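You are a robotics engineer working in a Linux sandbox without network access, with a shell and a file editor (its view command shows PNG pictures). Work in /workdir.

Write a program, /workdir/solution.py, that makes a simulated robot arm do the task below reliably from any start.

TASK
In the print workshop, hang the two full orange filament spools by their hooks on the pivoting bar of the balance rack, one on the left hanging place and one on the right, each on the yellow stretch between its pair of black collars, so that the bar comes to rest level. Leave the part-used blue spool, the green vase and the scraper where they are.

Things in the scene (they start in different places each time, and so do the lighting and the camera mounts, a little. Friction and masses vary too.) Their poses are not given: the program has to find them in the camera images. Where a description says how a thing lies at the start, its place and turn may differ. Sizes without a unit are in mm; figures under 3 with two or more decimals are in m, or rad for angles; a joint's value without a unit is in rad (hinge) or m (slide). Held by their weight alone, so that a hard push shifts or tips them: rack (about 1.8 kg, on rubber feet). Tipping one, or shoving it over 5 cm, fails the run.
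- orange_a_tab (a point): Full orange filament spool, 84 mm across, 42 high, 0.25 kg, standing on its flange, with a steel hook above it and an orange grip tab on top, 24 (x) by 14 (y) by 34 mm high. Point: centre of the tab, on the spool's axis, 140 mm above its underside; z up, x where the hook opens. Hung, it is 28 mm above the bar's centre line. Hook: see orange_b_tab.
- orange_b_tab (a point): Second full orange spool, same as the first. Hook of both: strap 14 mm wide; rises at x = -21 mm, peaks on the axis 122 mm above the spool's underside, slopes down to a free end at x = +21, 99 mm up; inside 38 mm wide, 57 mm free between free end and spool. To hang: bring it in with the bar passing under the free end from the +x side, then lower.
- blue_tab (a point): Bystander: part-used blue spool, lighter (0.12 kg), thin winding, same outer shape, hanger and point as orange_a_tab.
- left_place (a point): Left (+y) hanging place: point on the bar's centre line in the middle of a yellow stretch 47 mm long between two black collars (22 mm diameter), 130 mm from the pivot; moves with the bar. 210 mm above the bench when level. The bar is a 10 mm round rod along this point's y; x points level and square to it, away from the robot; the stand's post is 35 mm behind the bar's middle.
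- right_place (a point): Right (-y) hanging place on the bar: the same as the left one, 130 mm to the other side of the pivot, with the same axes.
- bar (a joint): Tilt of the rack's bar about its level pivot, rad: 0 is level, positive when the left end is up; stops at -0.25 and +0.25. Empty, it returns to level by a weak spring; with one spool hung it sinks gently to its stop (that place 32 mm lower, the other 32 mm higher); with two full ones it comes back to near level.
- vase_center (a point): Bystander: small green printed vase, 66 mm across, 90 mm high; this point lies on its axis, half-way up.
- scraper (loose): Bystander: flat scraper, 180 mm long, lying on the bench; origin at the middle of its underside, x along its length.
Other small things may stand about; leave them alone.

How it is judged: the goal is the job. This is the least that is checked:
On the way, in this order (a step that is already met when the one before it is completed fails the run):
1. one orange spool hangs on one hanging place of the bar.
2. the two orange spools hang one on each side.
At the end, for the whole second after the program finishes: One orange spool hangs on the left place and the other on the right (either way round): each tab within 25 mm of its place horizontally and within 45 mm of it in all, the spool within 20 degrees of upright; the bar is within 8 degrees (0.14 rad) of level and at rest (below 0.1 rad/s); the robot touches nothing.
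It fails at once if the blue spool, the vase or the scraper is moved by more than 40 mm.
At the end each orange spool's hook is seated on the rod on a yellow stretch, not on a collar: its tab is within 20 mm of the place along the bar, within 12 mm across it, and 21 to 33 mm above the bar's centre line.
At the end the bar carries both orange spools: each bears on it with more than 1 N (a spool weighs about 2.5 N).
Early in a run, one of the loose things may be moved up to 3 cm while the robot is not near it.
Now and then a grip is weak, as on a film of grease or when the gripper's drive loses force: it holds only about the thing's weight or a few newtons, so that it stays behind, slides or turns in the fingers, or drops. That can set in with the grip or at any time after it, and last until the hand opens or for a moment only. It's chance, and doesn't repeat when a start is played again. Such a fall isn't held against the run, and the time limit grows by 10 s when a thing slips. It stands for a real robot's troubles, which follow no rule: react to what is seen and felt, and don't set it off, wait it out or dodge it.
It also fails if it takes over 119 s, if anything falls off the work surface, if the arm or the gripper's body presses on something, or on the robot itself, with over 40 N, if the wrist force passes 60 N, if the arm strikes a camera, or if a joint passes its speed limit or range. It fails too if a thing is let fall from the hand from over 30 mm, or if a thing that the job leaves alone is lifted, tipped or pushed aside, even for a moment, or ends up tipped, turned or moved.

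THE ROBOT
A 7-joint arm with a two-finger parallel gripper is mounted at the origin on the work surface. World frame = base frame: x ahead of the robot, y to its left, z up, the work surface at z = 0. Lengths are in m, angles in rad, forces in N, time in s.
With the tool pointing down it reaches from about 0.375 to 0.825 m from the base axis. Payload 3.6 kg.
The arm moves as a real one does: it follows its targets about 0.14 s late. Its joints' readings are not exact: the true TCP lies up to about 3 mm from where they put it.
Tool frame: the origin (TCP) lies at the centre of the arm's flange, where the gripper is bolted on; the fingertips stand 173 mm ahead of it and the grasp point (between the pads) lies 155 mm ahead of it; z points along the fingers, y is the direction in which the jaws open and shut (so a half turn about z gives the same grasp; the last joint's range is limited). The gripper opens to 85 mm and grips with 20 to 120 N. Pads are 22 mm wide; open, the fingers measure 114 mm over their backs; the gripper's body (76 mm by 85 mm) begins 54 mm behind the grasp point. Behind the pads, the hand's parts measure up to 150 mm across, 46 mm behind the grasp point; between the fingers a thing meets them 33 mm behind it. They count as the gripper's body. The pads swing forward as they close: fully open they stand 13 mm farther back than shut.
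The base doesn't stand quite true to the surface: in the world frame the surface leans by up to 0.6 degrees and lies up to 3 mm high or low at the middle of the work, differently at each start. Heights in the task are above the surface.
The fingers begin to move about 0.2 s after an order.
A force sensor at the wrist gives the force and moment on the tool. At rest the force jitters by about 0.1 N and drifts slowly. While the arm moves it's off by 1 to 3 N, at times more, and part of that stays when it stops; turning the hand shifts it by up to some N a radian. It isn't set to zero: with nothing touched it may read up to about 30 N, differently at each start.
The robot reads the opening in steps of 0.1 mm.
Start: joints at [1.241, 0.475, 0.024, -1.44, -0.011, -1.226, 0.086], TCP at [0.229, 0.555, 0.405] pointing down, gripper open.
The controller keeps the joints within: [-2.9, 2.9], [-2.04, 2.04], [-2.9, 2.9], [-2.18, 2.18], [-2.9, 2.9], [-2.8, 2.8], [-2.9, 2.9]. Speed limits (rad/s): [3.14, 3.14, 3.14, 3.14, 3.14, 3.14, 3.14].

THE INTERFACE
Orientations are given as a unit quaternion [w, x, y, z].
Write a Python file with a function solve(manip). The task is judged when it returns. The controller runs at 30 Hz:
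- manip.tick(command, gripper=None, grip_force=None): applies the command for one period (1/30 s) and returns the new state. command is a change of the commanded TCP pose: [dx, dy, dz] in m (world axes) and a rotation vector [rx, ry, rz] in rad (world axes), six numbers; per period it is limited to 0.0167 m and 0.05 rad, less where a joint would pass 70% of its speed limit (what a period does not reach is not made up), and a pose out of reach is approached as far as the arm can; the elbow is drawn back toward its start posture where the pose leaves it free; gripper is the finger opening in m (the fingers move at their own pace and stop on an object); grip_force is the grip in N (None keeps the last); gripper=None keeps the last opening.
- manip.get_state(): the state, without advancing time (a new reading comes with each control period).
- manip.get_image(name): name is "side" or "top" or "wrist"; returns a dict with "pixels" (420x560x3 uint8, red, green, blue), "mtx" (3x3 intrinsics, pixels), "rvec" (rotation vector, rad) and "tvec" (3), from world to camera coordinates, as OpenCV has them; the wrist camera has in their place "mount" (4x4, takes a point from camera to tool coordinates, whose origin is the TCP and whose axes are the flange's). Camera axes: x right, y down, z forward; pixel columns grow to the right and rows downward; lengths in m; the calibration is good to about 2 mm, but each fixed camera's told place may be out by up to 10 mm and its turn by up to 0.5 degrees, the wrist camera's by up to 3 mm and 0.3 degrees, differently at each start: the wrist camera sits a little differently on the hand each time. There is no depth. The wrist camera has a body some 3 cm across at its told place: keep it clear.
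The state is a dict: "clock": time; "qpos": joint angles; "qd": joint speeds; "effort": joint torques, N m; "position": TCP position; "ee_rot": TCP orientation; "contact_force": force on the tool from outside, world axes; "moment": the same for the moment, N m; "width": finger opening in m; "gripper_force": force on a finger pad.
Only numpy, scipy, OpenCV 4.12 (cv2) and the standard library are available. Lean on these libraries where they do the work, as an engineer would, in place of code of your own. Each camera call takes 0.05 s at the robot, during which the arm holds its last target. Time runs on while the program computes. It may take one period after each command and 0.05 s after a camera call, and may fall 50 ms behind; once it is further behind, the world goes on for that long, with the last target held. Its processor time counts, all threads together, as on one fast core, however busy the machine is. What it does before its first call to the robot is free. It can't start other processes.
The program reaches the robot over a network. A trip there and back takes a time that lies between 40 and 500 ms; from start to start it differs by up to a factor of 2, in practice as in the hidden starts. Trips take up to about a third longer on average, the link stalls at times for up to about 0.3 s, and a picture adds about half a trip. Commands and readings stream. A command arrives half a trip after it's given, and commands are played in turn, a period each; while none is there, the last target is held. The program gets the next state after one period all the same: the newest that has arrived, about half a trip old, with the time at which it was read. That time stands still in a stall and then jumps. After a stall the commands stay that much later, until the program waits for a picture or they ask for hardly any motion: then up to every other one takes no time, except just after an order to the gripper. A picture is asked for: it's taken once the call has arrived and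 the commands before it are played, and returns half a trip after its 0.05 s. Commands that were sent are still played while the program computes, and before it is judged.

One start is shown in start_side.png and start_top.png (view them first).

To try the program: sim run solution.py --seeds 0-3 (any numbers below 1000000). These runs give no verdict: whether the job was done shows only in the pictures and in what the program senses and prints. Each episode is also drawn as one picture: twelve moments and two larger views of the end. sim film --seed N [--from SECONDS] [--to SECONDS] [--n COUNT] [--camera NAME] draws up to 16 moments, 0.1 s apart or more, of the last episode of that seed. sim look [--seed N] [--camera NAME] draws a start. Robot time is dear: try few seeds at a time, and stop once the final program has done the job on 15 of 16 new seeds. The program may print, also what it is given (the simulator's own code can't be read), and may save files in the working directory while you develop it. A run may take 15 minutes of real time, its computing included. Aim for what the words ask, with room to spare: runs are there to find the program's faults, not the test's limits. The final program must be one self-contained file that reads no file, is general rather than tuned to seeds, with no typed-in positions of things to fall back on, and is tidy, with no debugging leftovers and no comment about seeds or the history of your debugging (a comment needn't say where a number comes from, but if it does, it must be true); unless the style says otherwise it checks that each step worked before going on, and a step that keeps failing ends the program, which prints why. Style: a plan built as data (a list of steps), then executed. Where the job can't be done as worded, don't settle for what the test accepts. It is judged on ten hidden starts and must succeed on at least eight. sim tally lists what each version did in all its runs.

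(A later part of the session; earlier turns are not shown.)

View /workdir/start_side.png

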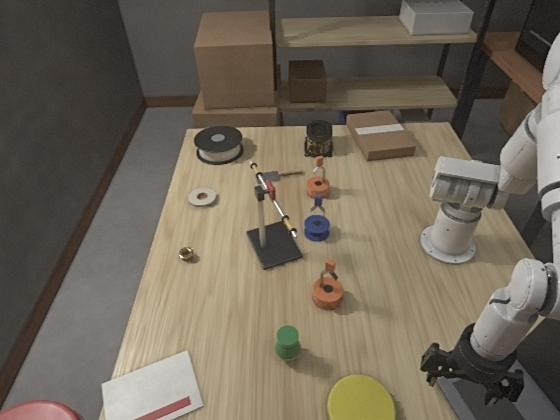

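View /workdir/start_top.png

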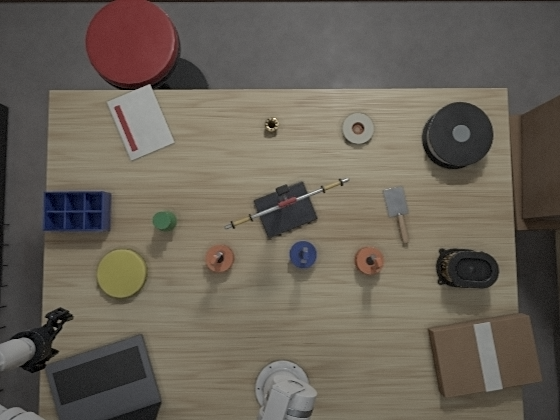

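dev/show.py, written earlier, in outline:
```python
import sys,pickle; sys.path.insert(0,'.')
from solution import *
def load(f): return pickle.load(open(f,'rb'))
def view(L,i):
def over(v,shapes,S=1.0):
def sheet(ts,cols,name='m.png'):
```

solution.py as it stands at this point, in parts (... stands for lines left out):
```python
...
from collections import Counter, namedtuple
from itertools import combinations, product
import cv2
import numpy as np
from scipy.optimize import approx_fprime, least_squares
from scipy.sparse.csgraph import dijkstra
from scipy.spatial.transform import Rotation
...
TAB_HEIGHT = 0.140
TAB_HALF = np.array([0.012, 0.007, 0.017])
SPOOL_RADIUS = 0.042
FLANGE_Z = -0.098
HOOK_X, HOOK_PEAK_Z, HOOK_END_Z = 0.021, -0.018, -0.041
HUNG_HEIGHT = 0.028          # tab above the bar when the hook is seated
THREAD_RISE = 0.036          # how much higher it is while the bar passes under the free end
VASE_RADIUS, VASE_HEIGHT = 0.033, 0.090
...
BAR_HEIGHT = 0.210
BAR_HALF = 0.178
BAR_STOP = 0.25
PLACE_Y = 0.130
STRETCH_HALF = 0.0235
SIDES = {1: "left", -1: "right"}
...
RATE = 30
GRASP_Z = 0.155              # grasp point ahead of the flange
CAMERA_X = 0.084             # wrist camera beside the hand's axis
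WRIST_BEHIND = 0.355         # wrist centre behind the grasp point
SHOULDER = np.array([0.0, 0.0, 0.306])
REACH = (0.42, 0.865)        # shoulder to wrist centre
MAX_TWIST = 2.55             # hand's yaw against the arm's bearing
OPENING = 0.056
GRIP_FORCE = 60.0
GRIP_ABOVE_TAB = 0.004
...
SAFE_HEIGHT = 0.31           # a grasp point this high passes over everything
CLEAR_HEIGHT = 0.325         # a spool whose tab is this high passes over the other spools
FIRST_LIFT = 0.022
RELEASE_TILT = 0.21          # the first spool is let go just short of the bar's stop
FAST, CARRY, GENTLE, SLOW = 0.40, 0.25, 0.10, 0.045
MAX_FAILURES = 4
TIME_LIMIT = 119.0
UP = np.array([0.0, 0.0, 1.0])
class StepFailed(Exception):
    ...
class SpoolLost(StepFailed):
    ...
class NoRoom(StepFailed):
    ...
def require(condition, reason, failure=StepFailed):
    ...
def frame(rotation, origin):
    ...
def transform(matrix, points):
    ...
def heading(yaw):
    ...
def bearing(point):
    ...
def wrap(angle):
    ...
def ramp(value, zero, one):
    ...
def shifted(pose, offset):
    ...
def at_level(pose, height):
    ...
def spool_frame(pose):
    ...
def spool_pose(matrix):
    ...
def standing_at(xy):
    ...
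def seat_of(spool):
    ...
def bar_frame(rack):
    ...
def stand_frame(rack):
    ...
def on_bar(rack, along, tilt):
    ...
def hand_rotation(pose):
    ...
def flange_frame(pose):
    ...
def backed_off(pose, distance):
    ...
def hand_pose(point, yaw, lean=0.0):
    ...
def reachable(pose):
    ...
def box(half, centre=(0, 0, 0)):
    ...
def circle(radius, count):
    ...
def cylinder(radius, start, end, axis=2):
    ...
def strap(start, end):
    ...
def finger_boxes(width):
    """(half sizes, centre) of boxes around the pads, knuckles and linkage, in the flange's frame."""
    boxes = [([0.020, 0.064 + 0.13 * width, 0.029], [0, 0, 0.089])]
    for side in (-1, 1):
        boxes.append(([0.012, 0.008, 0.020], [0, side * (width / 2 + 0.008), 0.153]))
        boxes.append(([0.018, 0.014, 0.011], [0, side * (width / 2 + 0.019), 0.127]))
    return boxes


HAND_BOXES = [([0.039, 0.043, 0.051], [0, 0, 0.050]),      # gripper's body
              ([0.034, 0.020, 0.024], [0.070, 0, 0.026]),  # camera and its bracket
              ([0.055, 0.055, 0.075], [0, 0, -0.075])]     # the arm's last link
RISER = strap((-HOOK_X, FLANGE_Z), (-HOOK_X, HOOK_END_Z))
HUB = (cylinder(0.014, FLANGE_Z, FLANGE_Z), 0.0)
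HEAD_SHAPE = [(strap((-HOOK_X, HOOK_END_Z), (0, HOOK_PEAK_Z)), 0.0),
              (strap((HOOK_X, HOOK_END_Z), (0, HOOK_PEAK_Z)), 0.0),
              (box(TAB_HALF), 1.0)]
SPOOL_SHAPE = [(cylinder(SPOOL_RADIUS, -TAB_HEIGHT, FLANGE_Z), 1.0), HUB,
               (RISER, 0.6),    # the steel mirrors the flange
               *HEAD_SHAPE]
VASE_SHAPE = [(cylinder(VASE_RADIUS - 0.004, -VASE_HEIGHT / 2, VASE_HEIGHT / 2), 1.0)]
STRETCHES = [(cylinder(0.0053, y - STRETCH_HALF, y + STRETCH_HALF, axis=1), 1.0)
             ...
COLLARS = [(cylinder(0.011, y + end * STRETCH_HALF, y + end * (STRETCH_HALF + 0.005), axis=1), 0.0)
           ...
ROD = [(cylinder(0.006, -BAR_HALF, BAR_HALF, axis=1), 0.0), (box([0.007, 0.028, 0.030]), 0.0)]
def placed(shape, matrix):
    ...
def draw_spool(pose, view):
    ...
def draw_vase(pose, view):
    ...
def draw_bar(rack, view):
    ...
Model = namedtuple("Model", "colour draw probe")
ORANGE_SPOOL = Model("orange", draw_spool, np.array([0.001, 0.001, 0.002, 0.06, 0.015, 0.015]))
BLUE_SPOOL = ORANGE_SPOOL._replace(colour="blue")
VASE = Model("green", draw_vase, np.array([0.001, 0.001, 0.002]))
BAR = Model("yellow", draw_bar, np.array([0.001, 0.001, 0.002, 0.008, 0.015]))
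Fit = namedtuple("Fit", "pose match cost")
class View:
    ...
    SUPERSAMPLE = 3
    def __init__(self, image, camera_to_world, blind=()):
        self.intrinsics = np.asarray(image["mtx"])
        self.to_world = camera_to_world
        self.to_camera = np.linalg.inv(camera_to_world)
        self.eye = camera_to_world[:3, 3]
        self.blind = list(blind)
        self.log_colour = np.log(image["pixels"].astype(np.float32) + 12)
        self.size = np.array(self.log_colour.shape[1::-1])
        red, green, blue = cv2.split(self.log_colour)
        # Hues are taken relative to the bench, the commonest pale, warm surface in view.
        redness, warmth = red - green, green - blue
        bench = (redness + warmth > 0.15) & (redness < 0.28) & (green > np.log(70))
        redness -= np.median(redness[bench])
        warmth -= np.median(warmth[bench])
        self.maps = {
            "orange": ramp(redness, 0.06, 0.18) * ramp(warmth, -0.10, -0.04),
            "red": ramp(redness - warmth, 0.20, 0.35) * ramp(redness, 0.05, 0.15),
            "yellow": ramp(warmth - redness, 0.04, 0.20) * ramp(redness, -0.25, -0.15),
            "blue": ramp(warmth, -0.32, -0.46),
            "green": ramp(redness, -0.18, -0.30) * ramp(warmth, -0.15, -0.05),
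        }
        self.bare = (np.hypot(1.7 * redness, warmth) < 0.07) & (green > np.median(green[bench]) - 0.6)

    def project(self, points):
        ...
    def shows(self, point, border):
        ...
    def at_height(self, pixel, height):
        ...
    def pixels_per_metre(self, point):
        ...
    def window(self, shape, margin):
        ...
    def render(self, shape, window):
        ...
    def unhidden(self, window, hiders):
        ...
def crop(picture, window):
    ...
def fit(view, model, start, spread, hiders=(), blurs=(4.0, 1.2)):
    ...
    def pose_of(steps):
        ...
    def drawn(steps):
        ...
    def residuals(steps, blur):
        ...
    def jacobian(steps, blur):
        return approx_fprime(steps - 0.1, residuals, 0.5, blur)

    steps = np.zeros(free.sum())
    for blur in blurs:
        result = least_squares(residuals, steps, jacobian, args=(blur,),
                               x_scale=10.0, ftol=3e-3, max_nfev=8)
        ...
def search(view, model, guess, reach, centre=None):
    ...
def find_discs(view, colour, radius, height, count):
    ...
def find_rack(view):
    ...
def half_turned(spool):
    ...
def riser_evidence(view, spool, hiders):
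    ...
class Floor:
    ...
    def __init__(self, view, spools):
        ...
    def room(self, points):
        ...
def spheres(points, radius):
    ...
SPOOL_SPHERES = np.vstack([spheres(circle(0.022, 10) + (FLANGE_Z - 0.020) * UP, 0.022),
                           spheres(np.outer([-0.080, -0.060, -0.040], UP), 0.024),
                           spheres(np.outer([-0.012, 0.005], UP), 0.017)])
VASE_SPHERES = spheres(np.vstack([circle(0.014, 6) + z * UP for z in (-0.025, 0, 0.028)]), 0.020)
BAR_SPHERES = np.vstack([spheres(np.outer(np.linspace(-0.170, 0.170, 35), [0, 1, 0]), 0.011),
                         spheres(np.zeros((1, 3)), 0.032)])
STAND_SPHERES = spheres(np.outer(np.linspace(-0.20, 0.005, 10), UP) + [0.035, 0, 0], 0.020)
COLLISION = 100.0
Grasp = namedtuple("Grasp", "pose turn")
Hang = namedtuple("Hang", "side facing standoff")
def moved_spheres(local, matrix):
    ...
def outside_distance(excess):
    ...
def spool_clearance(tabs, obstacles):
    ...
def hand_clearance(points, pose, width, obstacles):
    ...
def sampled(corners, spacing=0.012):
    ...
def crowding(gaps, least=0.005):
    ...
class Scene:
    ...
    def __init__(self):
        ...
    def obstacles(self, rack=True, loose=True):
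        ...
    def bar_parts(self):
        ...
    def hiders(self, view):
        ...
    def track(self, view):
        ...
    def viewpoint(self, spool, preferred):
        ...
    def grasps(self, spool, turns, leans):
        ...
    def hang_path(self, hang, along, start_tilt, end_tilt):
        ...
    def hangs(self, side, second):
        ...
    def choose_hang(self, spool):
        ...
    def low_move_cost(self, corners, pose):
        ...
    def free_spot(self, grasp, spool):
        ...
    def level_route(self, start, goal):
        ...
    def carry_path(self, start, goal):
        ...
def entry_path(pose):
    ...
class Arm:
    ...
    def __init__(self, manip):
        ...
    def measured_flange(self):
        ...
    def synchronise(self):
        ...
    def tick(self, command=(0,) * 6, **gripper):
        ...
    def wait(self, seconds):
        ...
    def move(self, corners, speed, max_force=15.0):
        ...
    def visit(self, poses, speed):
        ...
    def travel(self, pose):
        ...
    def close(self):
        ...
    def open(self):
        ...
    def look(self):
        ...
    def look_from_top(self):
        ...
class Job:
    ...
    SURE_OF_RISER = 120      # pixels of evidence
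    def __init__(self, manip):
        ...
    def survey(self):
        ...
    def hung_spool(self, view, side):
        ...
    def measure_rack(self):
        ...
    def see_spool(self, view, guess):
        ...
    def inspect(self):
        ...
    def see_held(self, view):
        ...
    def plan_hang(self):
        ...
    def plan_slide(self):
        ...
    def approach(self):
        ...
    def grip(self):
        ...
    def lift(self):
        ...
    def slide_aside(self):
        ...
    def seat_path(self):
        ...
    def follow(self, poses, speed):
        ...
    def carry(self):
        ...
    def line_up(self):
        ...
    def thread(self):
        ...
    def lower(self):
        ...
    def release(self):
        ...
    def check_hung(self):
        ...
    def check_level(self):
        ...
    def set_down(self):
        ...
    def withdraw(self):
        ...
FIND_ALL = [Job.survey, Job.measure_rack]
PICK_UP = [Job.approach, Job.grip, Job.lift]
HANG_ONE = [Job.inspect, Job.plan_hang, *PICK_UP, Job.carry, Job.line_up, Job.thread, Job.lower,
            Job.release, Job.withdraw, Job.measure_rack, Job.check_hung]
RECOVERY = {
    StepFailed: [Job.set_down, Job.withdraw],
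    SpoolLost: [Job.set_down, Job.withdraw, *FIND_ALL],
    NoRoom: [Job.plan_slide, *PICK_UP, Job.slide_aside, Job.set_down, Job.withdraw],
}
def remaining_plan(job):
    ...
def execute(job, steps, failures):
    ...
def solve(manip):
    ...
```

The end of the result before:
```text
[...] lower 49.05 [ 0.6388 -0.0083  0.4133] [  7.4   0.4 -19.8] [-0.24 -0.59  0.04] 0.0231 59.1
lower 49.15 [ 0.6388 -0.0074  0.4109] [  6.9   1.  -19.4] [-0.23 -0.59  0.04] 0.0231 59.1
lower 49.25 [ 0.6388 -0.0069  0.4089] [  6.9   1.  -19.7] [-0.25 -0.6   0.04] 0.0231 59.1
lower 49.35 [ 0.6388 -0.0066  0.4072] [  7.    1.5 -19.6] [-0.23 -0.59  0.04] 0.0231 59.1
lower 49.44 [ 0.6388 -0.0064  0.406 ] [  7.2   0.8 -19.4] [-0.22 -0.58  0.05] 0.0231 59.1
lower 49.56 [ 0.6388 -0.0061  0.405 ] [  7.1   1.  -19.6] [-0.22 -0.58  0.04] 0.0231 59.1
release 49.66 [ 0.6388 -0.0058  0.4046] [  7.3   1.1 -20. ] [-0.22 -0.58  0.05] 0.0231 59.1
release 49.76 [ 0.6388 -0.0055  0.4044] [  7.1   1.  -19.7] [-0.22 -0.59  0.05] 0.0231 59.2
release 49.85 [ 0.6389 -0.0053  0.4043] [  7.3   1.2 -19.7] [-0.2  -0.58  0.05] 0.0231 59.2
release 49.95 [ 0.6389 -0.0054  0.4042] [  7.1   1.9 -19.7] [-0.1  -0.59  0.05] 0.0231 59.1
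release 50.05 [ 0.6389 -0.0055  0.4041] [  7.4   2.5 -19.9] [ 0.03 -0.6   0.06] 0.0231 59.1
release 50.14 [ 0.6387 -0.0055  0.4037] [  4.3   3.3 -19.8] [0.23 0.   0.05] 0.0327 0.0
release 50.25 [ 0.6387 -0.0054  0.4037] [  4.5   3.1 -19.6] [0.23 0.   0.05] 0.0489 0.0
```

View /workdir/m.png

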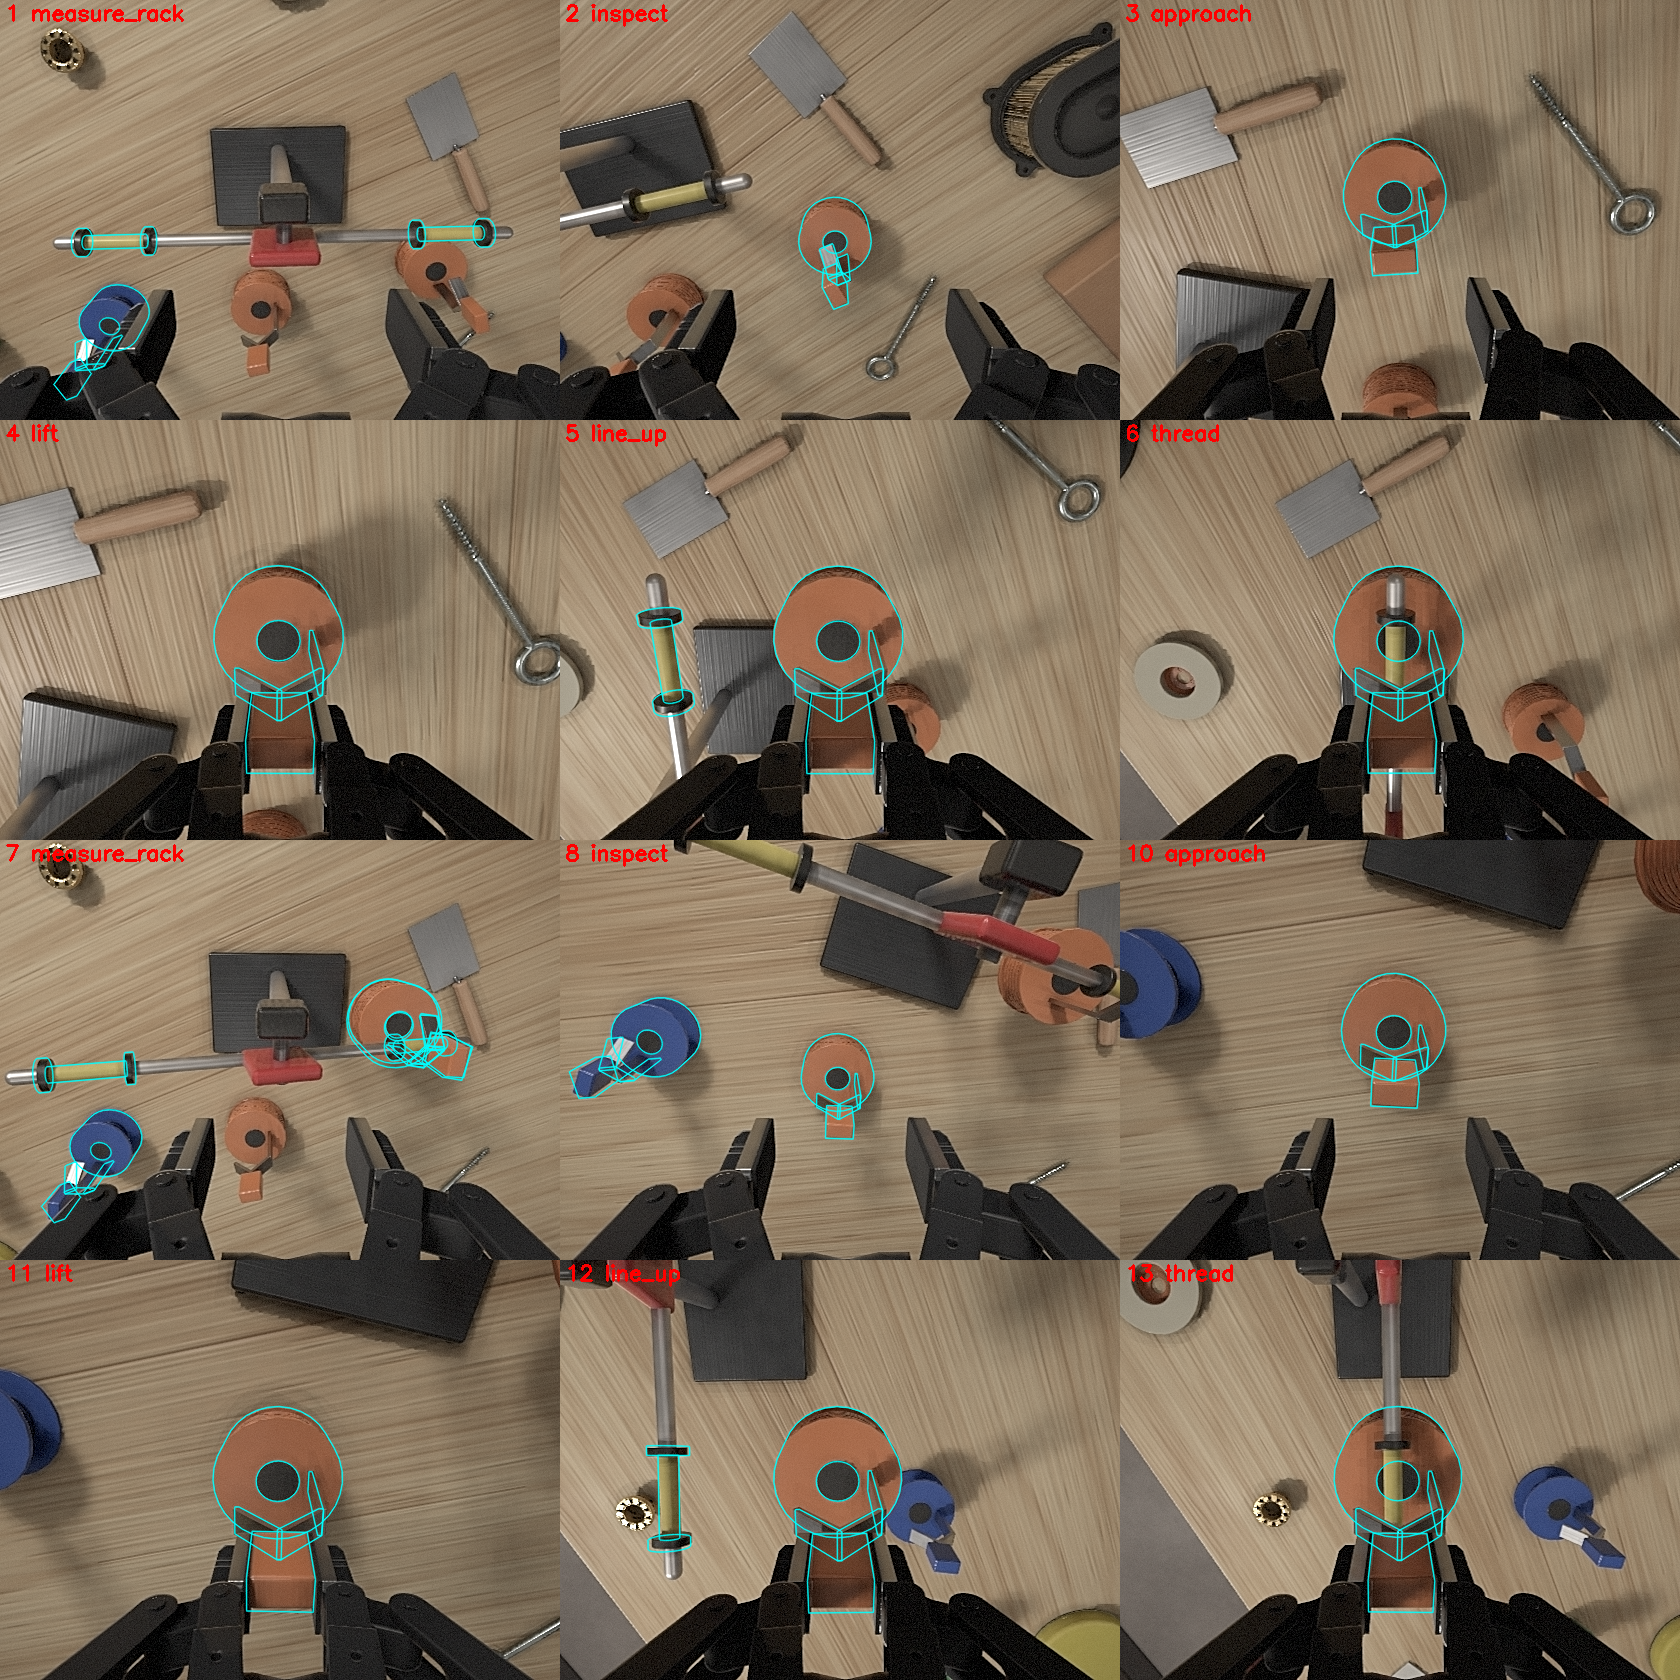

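```bash
cd /workdir; python3 - <<'E'
import sys; sys.path.insert(0,'dev')
from show import *
L=load('dev/d/r214523438_95485.pkl'); forces(L,['grip'],4)
ts=[]
for i in (1,7,14):
    v=view(L,i); f=[f for f in L['fits'] if f[0]==i and f[1]=='yellow'][0]
    sh=draw_bar(f[3],v)+placed(ROD,bar_frame(f[3]))
    im=over(v,sh,6); y=int(v.project(f[3][:3])[1]*6)
    ts.append(np.hstack([im[y-170:y+170,0:1000],im[y-170:y+170,2300:3300]]))
    if i==1:
        m=cv2.resize(cv2.cvtColor((v.maps['yellow']*255).astype(np.uint8),8),None,fx=6,fy=6); ts.append(np.hstack([m[y-170:y+170,0:1000],m[y-170:y+170,2300:3300]]))
        for sp in ([.02,.02,.05,.1,.005],[.02,.02,.05,.1,.1]): print(fit(v,BAR,f[3],sp,blurs=(1.2,1.2)))
sheet(ts,1)
print([ (i,n) for i,(n,*_) in enumerate(L['views'])]); print(L['views'][1][1]['mtx'],L['views'][2][1]['mtx'])
E
```

View /workdir/m.png

```text
grip 11.16 [ 0.3873 -0.2769  0.3579] [  5.    3.2 -19.8] [ 0.2  -0.    0.05] 0.056 0.0
grip 11.3 [ 0.3873 -0.2769  0.3579] [  5.2   3.1 -19.7] [ 0.19 -0.01  0.05] 0.056 0.0
grip 11.43 [ 0.3872 -0.2769  0.3579] [  5.2   3.4 -19.8] [0.2  0.   0.05] 0.056 0.0
grip 11.57 [ 0.387  -0.2767  0.3565] [  5.1   3.3 -19.8] [ 0.2  -0.    0.05] 0.056 0.0
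grip 11.7 [ 0.3868 -0.2763  0.3537] [  5.    2.9 -19.3] [0.2  0.   0.05] 0.056 0.0
grip 11.83 [ 0.3871 -0.2759  0.3464] [  4.9   2.8 -19.8] [0.19 0.   0.05] 0.056 0.0
grip 11.96 [ 0.3877 -0.2755  0.3371] [  6.1   2.9 -20. ] [ 0.19 -0.01  0.05] 0.056 0.0
grip 12.1 [ 0.3882 -0.275   0.326 ] [  5.3   3.1 -20.2] [0.19 0.   0.05] 0.056 0.0
grip 12.23 [ 0.3887 -0.2746  0.3163] [  5.4   3.4 -19.5] [ 0.19 -0.    0.05] 0.056 0.0
grip 12.37 [ 0.3891 -0.2741  0.3076] [  5.5   3.4 -20.2] [ 0.19 -0.    0.05] 0.056 0.0
grip 12.5 [ 0.3894 -0.2737  0.301 ] [  5.7   3.6 -19.9] [ 0.19 -0.02  0.05] 0.056 0.0
grip 12.62 [ 0.3896 -0.2735  0.2975] [  5.5   3.2 -19.9] [ 0.19 -0.    0.05] 0.056 0.0
grip 12.77 [ 0.3896 -0.2734  0.2965] [  5.5   3.1 -19.7] [ 0.19 -0.01  0.05] 0.056 0.0
grip 12.9 [ 0.3897 -0.2735  0.2962] [  5.7   3.4 -19.6] [ 0.19 -0.02  0.05] 0.0545 0.0
grip 13.03 [ 0.3897 -0.2735  0.2959] [  5.7   2.9 -19.9] [ 0.19 -0.02  0.05] 0.0366 0.0
grip 13.17 [ 0.39   -0.2736  0.2958] [  7.    3.4 -11.6] [0.32 0.04 0.03] 0.0232 60.4
grip 13.31 [ 0.3901 -0.2736  0.2958] [  6.7   3.6 -11.3] [0.32 0.02 0.02] 0.0232 60.4
grip 34.66 [ 0.4301 -0.0434  0.3583] [  9.6   7.9 -19.5] [ 0.09 -0.25 -0.05] 0.056 0.0
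grip 34.79 [ 0.43   -0.0434  0.3583] [  9.7   8.1 -19.6] [ 0.1  -0.26 -0.06] 0.056 0.0
grip 34.92 [ 0.43   -0.0434  0.3582] [ 10.    7.9 -19.5] [ 0.1  -0.26 -0.06] 0.056 0.0
grip 35.07 [ 0.4303 -0.0434  0.3575] [  9.7   7.8 -19.8] [ 0.1  -0.25 -0.05] 0.056 0.0
grip 35.19 [ 0.4316 -0.0433  0.3555] [  9.6   7.8 -19.5] [ 0.1  -0.23 -0.05] 0.056 0.0
grip 35.33 [ 0.4323 -0.043   0.349 ] [  9.5   7.7 -19.3] [ 0.09 -0.24 -0.06] 0.056 0.0
grip 35.47 [ 0.432  -0.0428  0.3401] [  8.8   7.1 -19.4] [ 0.09 -0.24 -0.06] 0.056 0.0
grip 35.59 [ 0.4319 -0.0425  0.3309] [  9.8   7.2 -19.7] [ 0.08 -0.23 -0.05] 0.056 0.0
grip 35.73 [ 0.432  -0.0422  0.3207] [  9.4   8.  -19.6] [ 0.09 -0.24 -0.04] 0.056 0.0
grip 35.87 [ 0.4322 -0.0419  0.3118] [  9.6   8.1 -19.8] [ 0.1  -0.24 -0.05] 0.056 0.0
grip 35.99 [ 0.4323 -0.0417  0.3052] [  9.7   7.4 -19.6] [ 0.09 -0.25 -0.05] 0.056 0.0
grip 36.12 [ 0.4324 -0.0415  0.3008] [  9.7   7.5 -19.8] [ 0.09 -0.24 -0.05] 0.056 0.0
grip 36.27 [ 0.4325 -0.0415  0.2994] [  9.6   7.7 -19.6] [ 0.09 -0.25 -0.05] 0.056 0.0
grip 36.39 [ 0.4324 -0.0415  0.2991] [  9.8   7.6 -19.8] [ 0.09 -0.24 -0.05] 0.056 0.0
grip 36.52 [ 0.4321 -0.0415  0.2989] [  9.8   7.7 -19.8] [ 0.09 -0.24 -0.05] 0.0402 0.0
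grip 36.66 [ 0.432  -0.0413  0.2988] [ 10.3   7.  -13.7] [-0.03 -0.16 -0.05] 0.0231 59.8
grip 36.79 [ 0.4318 -0.0414  0.2988] [ 10.7   8.2 -14.6] [ 0.35 -0.44 -0.06] 0.0231 59.7
Fit(pose=array([ 0.5855, -0.1348,  0.2159, -0.3903, -0.0001]), match=np.float32(0.96861887), cost=np.float64(12.256249056329304))
Fit(pose=array([ 0.5855, -0.1348,  0.2159, -0.3903, -0.0001]), match=np.float32(0.9686843), cost=np.float64(12.264994678768558))
[(0, 'survey'), (1, 'measure_rack'), (2, 'inspect'), (3, 'approach'), (4, 'lift'), (5, 'line_up'), (6, 'thread'), (7, 'measure_rack'), (8, 'inspect'), (9, 'inspect'), (10, 'approach'), (11, 'lift'), (12, 'line_up'), (13, 'thread'), (14, 'measure_rack'), (15, 'survey'), (16, 'measure_rack'), (17, 'check_level'), (18, 'survey'), (19, 'measure_rack'), (20, 'check_level'), (21, 'survey'), (22, 'measure_rack'), (23, 'check_level'), (24, 'check_level')]
[[368.6456   0.     275.1301]
 [  0.     368.6456 211.3213]
 [  0.       0.       1.    ]] [[368.6456   0.     275.1301]
 [  0.     368.6456 211.3213]
 [  0.       0.       1.    ]]
```

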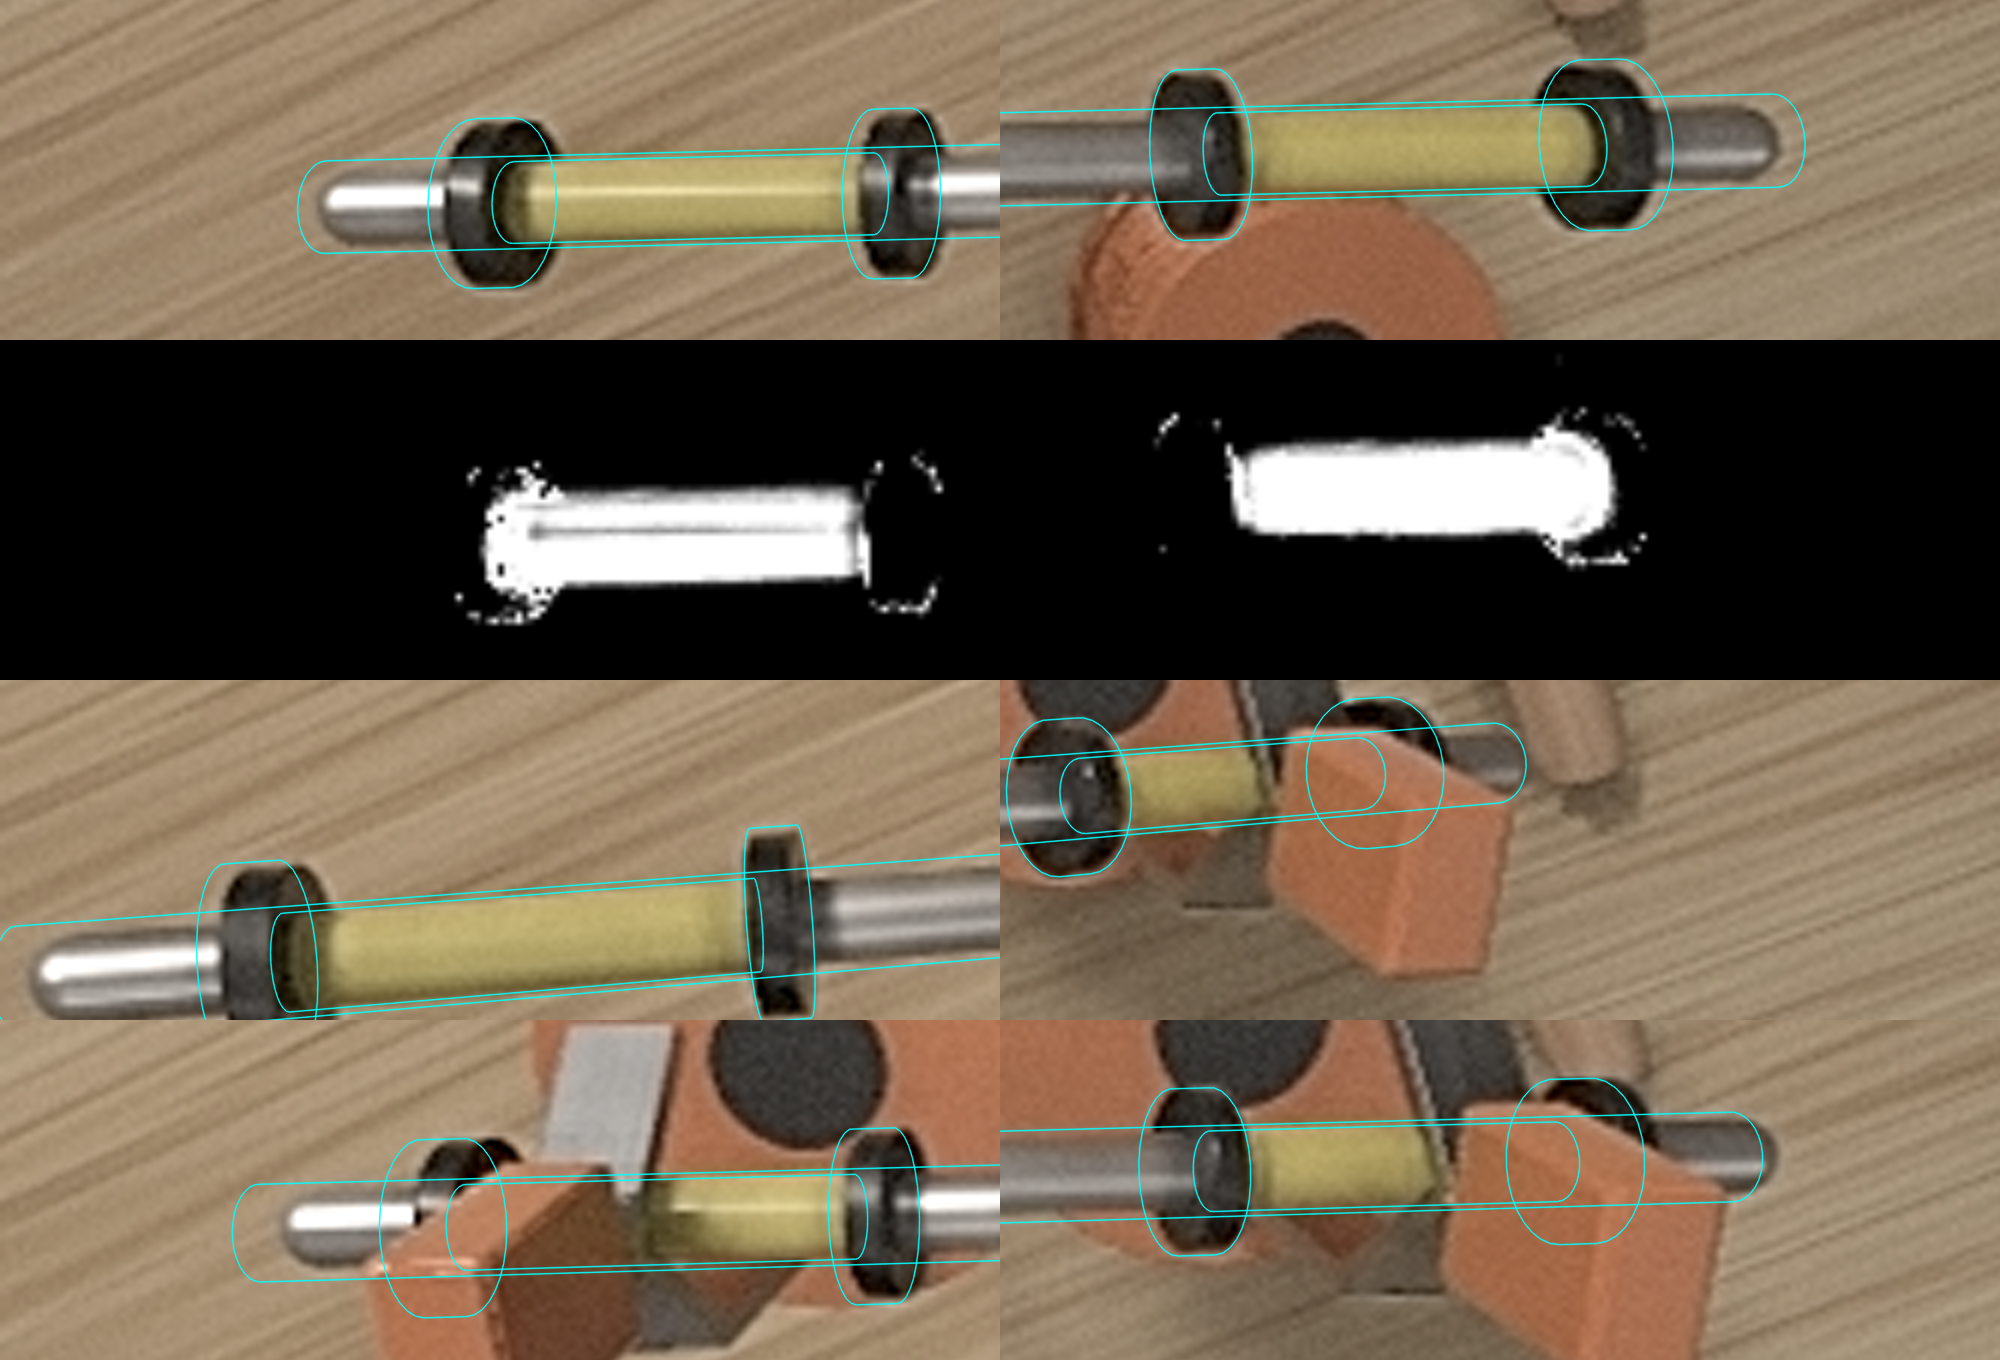

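```bash
cd /workdir; python3 - <<'E'
s=open('solution.py').read()
s=s.replace('''        warmth -= np.median(warmth[bench])
''','''        warmth -= np.median(warmth[bench])
        light = green - np.median(green[bench])    # colour bleeds into dark neighbours
''')
s=s.replace('''"yellow": ramp(warmth - redness, 0.04, 0.20) * ramp(redness, -0.25, -0.15),''','''"yellow": ramp(warmth - redness, 0.04, 0.20) * ramp(redness, -0.25, -0.15) * ramp(light, -0.9, -0.5),''')
s=s.replace("& (green > np.median(green[bench]) - 0.6)","& (light > -0.6)")
s=s.replace("approx_fprime(steps - 0.1, residuals, 0.5, blur)","approx_fprime(steps - 0.3, residuals, 1.0, blur)").replace("ftol=3e-3, max_nfev=8","ftol=5e-4, max_nfev=9")
s=s.replace('''    boxes = [([0.020, 0.064 + 0.13 * width, 0.029], [0, 0, 0.089])]
    for side in (-1, 1):
''','''    boxes = [([0.020, 0.020, 0.021], [0, 0, 0.081])]
    for side in (-1, 1):
        linkage = (0.048 + 0.13 * width) / 2
        boxes.append(([0.020, linkage, 0.029], [0, side * (0.016 + linkage), 0.089]))
''')
open('solution.py','w').write(s)
import sys; sys.path.insert(0,'dev')
from show import *
L=load('dev/d/r214523438_95485.pkl')
ts=[]
for f in L['fits']:
    if f[0]>14 or f[8][-1]>1.5 or f[1]=='blue': continue
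    v=view(L,f[0]); g=fit(v,MOD[f[1]],f[2],f[6],f[7],f[8]); print(f[0],L['views'][f[0]][0],f[1],f[3],'->',g.pose,round(float(g.match),2),round(g.cost,1))
    if f[0] in (4,5,11,12,13,3) and f[1]=='orange':
        w=v.unhidden((np.zeros(2,int),v.size),f[7]); v.px=np.dstack([v.maps['orange']*255,v.maps['orange']*255,(1-w)*255]).astype(np.uint8)
        ts.append(over(v,draw_spool(g.pose,v),3)[350:1150,560:1120])
sheet(ts,3)
E
```

View /workdir/m.png

```text
1 measure_rack yellow [ 0.5855 -0.1348  0.2159 -0.3903 -0.0001] -> [ 0.584  -0.1347  0.2126 -0.3903 -0.    ] 0.96 2.2
2 inspect orange [ 0.3888 -0.2745  0.1399 -0.1977  0.0067  0.0009] -> [ 0.3888 -0.2745  0.1399 -0.1904  0.0068  0.0019] 0.95 10.2
3 approach orange [ 0.3898 -0.2735  0.1364 -0.1391 -0.0035  0.0008] -> [ 0.3898 -0.2735  0.1362 -0.1463 -0.0041  0.0006] 0.96 27.7
4 lift orange [ 0.3898 -0.2731  0.1611 -0.141  -0.0108  0.0002] -> [ 0.3901 -0.2732  0.1613 -0.1445 -0.0102  0.0031] 0.98 16.1
5 line_up orange [ 0.4439 -0.2163  0.2798 -0.3918 -0.0098 -0.0004] -> [ 0.4441 -0.2165  0.2799 -0.3973 -0.0093  0.0018] 0.98 21.1
5 line_up yellow [ 0.5819 -0.1342  0.2159 -0.3903 -0.0001] -> [ 0.5818 -0.1348  0.2159 -0.3903 -0.0001] 0.88 5.6
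6 thread orange [ 0.532  -0.2545  0.28   -0.3959 -0.0067 -0.003 ] -> [ 0.5326 -0.2546  0.2798 -0.4029 -0.0088  0.0027] 0.97 16.1
7 measure_rack orange [ 0.5459 -0.2496  0.2293 -0.5616  0.0126  0.0574] -> [ 0.5457 -0.25    0.23   -0.4719  0.022   0.0544] 0.8 90.5
7 measure_rack orange [ 0.5353 -0.2571  0.2086 -0.4655  0.0612  0.0238] -> [ 0.5347 -0.2574  0.2078 -0.4555  0.0634  0.0198] 0.95 9.2
7 measure_rack yellow [ 0.5863 -0.1347  0.2153 -0.4151  0.2977] -> [ 0.5863 -0.1339  0.215  -0.397   0.2487] 0.96 4.4
8 inspect orange [ 0.4311 -0.0418  0.1397  1.4363  0.0016 -0.0111] -> [ 0.4319 -0.0419  0.1408  1.465   0.005  -0.0117] 0.98 13.0
9 inspect orange [ 0.431  -0.0421  0.1402  1.4447  0.0086 -0.0093] -> [ 0.4311 -0.0421  0.1403  1.449   0.0088 -0.0098] 0.97 10.0
10 approach orange [ 0.4319 -0.0415  0.1396  1.387   0.003  -0.01  ] -> [ 0.4318 -0.0414  0.1395  1.3889  0.0024 -0.0094] 0.97 23.1
11 lift orange [ 0.4327 -0.0418  0.1639  1.3625 -0.0021 -0.0033] -> [ 0.433  -0.0418  0.1642  1.3709 -0.0003 -0.0027] 0.98 25.8
12 line_up orange [ 0.5491  0.027   0.316  -0.4086 -0.0168 -0.0072] -> [ 0.5489  0.0259  0.3172 -0.4117 -0.0111 -0.0038] 0.99 22.8
12 line_up yellow [ 0.5844 -0.1306  0.2153 -0.4151  0.2977] -> [ 0.5845 -0.1311  0.2153 -0.4151  0.2977] 0.8 23.9
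13 thread orange [ 0.6373 -0.0093  0.319  -0.4296 -0.0191 -0.0053] -> [ 0.6374 -0.0094  0.3191 -0.4386 -0.0184 -0.0045] 0.97 18.2
14 measure_rack orange [ 0.6376 -0.0034  0.2378 -0.3745  0.017  -0.0055] -> [ 0.6376 -0.0034  0.2378 -0.3768  0.0167 -0.0049] 0.98 7.4
14 measure_rack orange [ 0.6367 -0.002   0.2355 -0.4554  0.0173 -0.0129] -> [ 0.6367 -0.0017  0.2349 -0.4656  0.0159 -0.0133] 0.91 45.5
14 measure_rack orange [ 0.5353 -0.2613  0.2415 -0.454   0.0052  0.0254] -> [ 0.5357 -0.2611  0.2422 -0.4623  0.0043  0.0263] 0.92 31.7
14 measure_rack orange [ 0.5519 -0.2499  0.2607 -0.4666 -0.0778  0.0788] -> [ 0.5535 -0.2493  0.265  -0.4669 -0.0793  0.0855] 0.83 128.9
14 measure_rack yellow [ 0.5848 -0.136   0.2145 -0.4107  0.0731] -> [ 0.585  -0.136   0.2148 -0.4056  0.0574] 0.93 2.4
```

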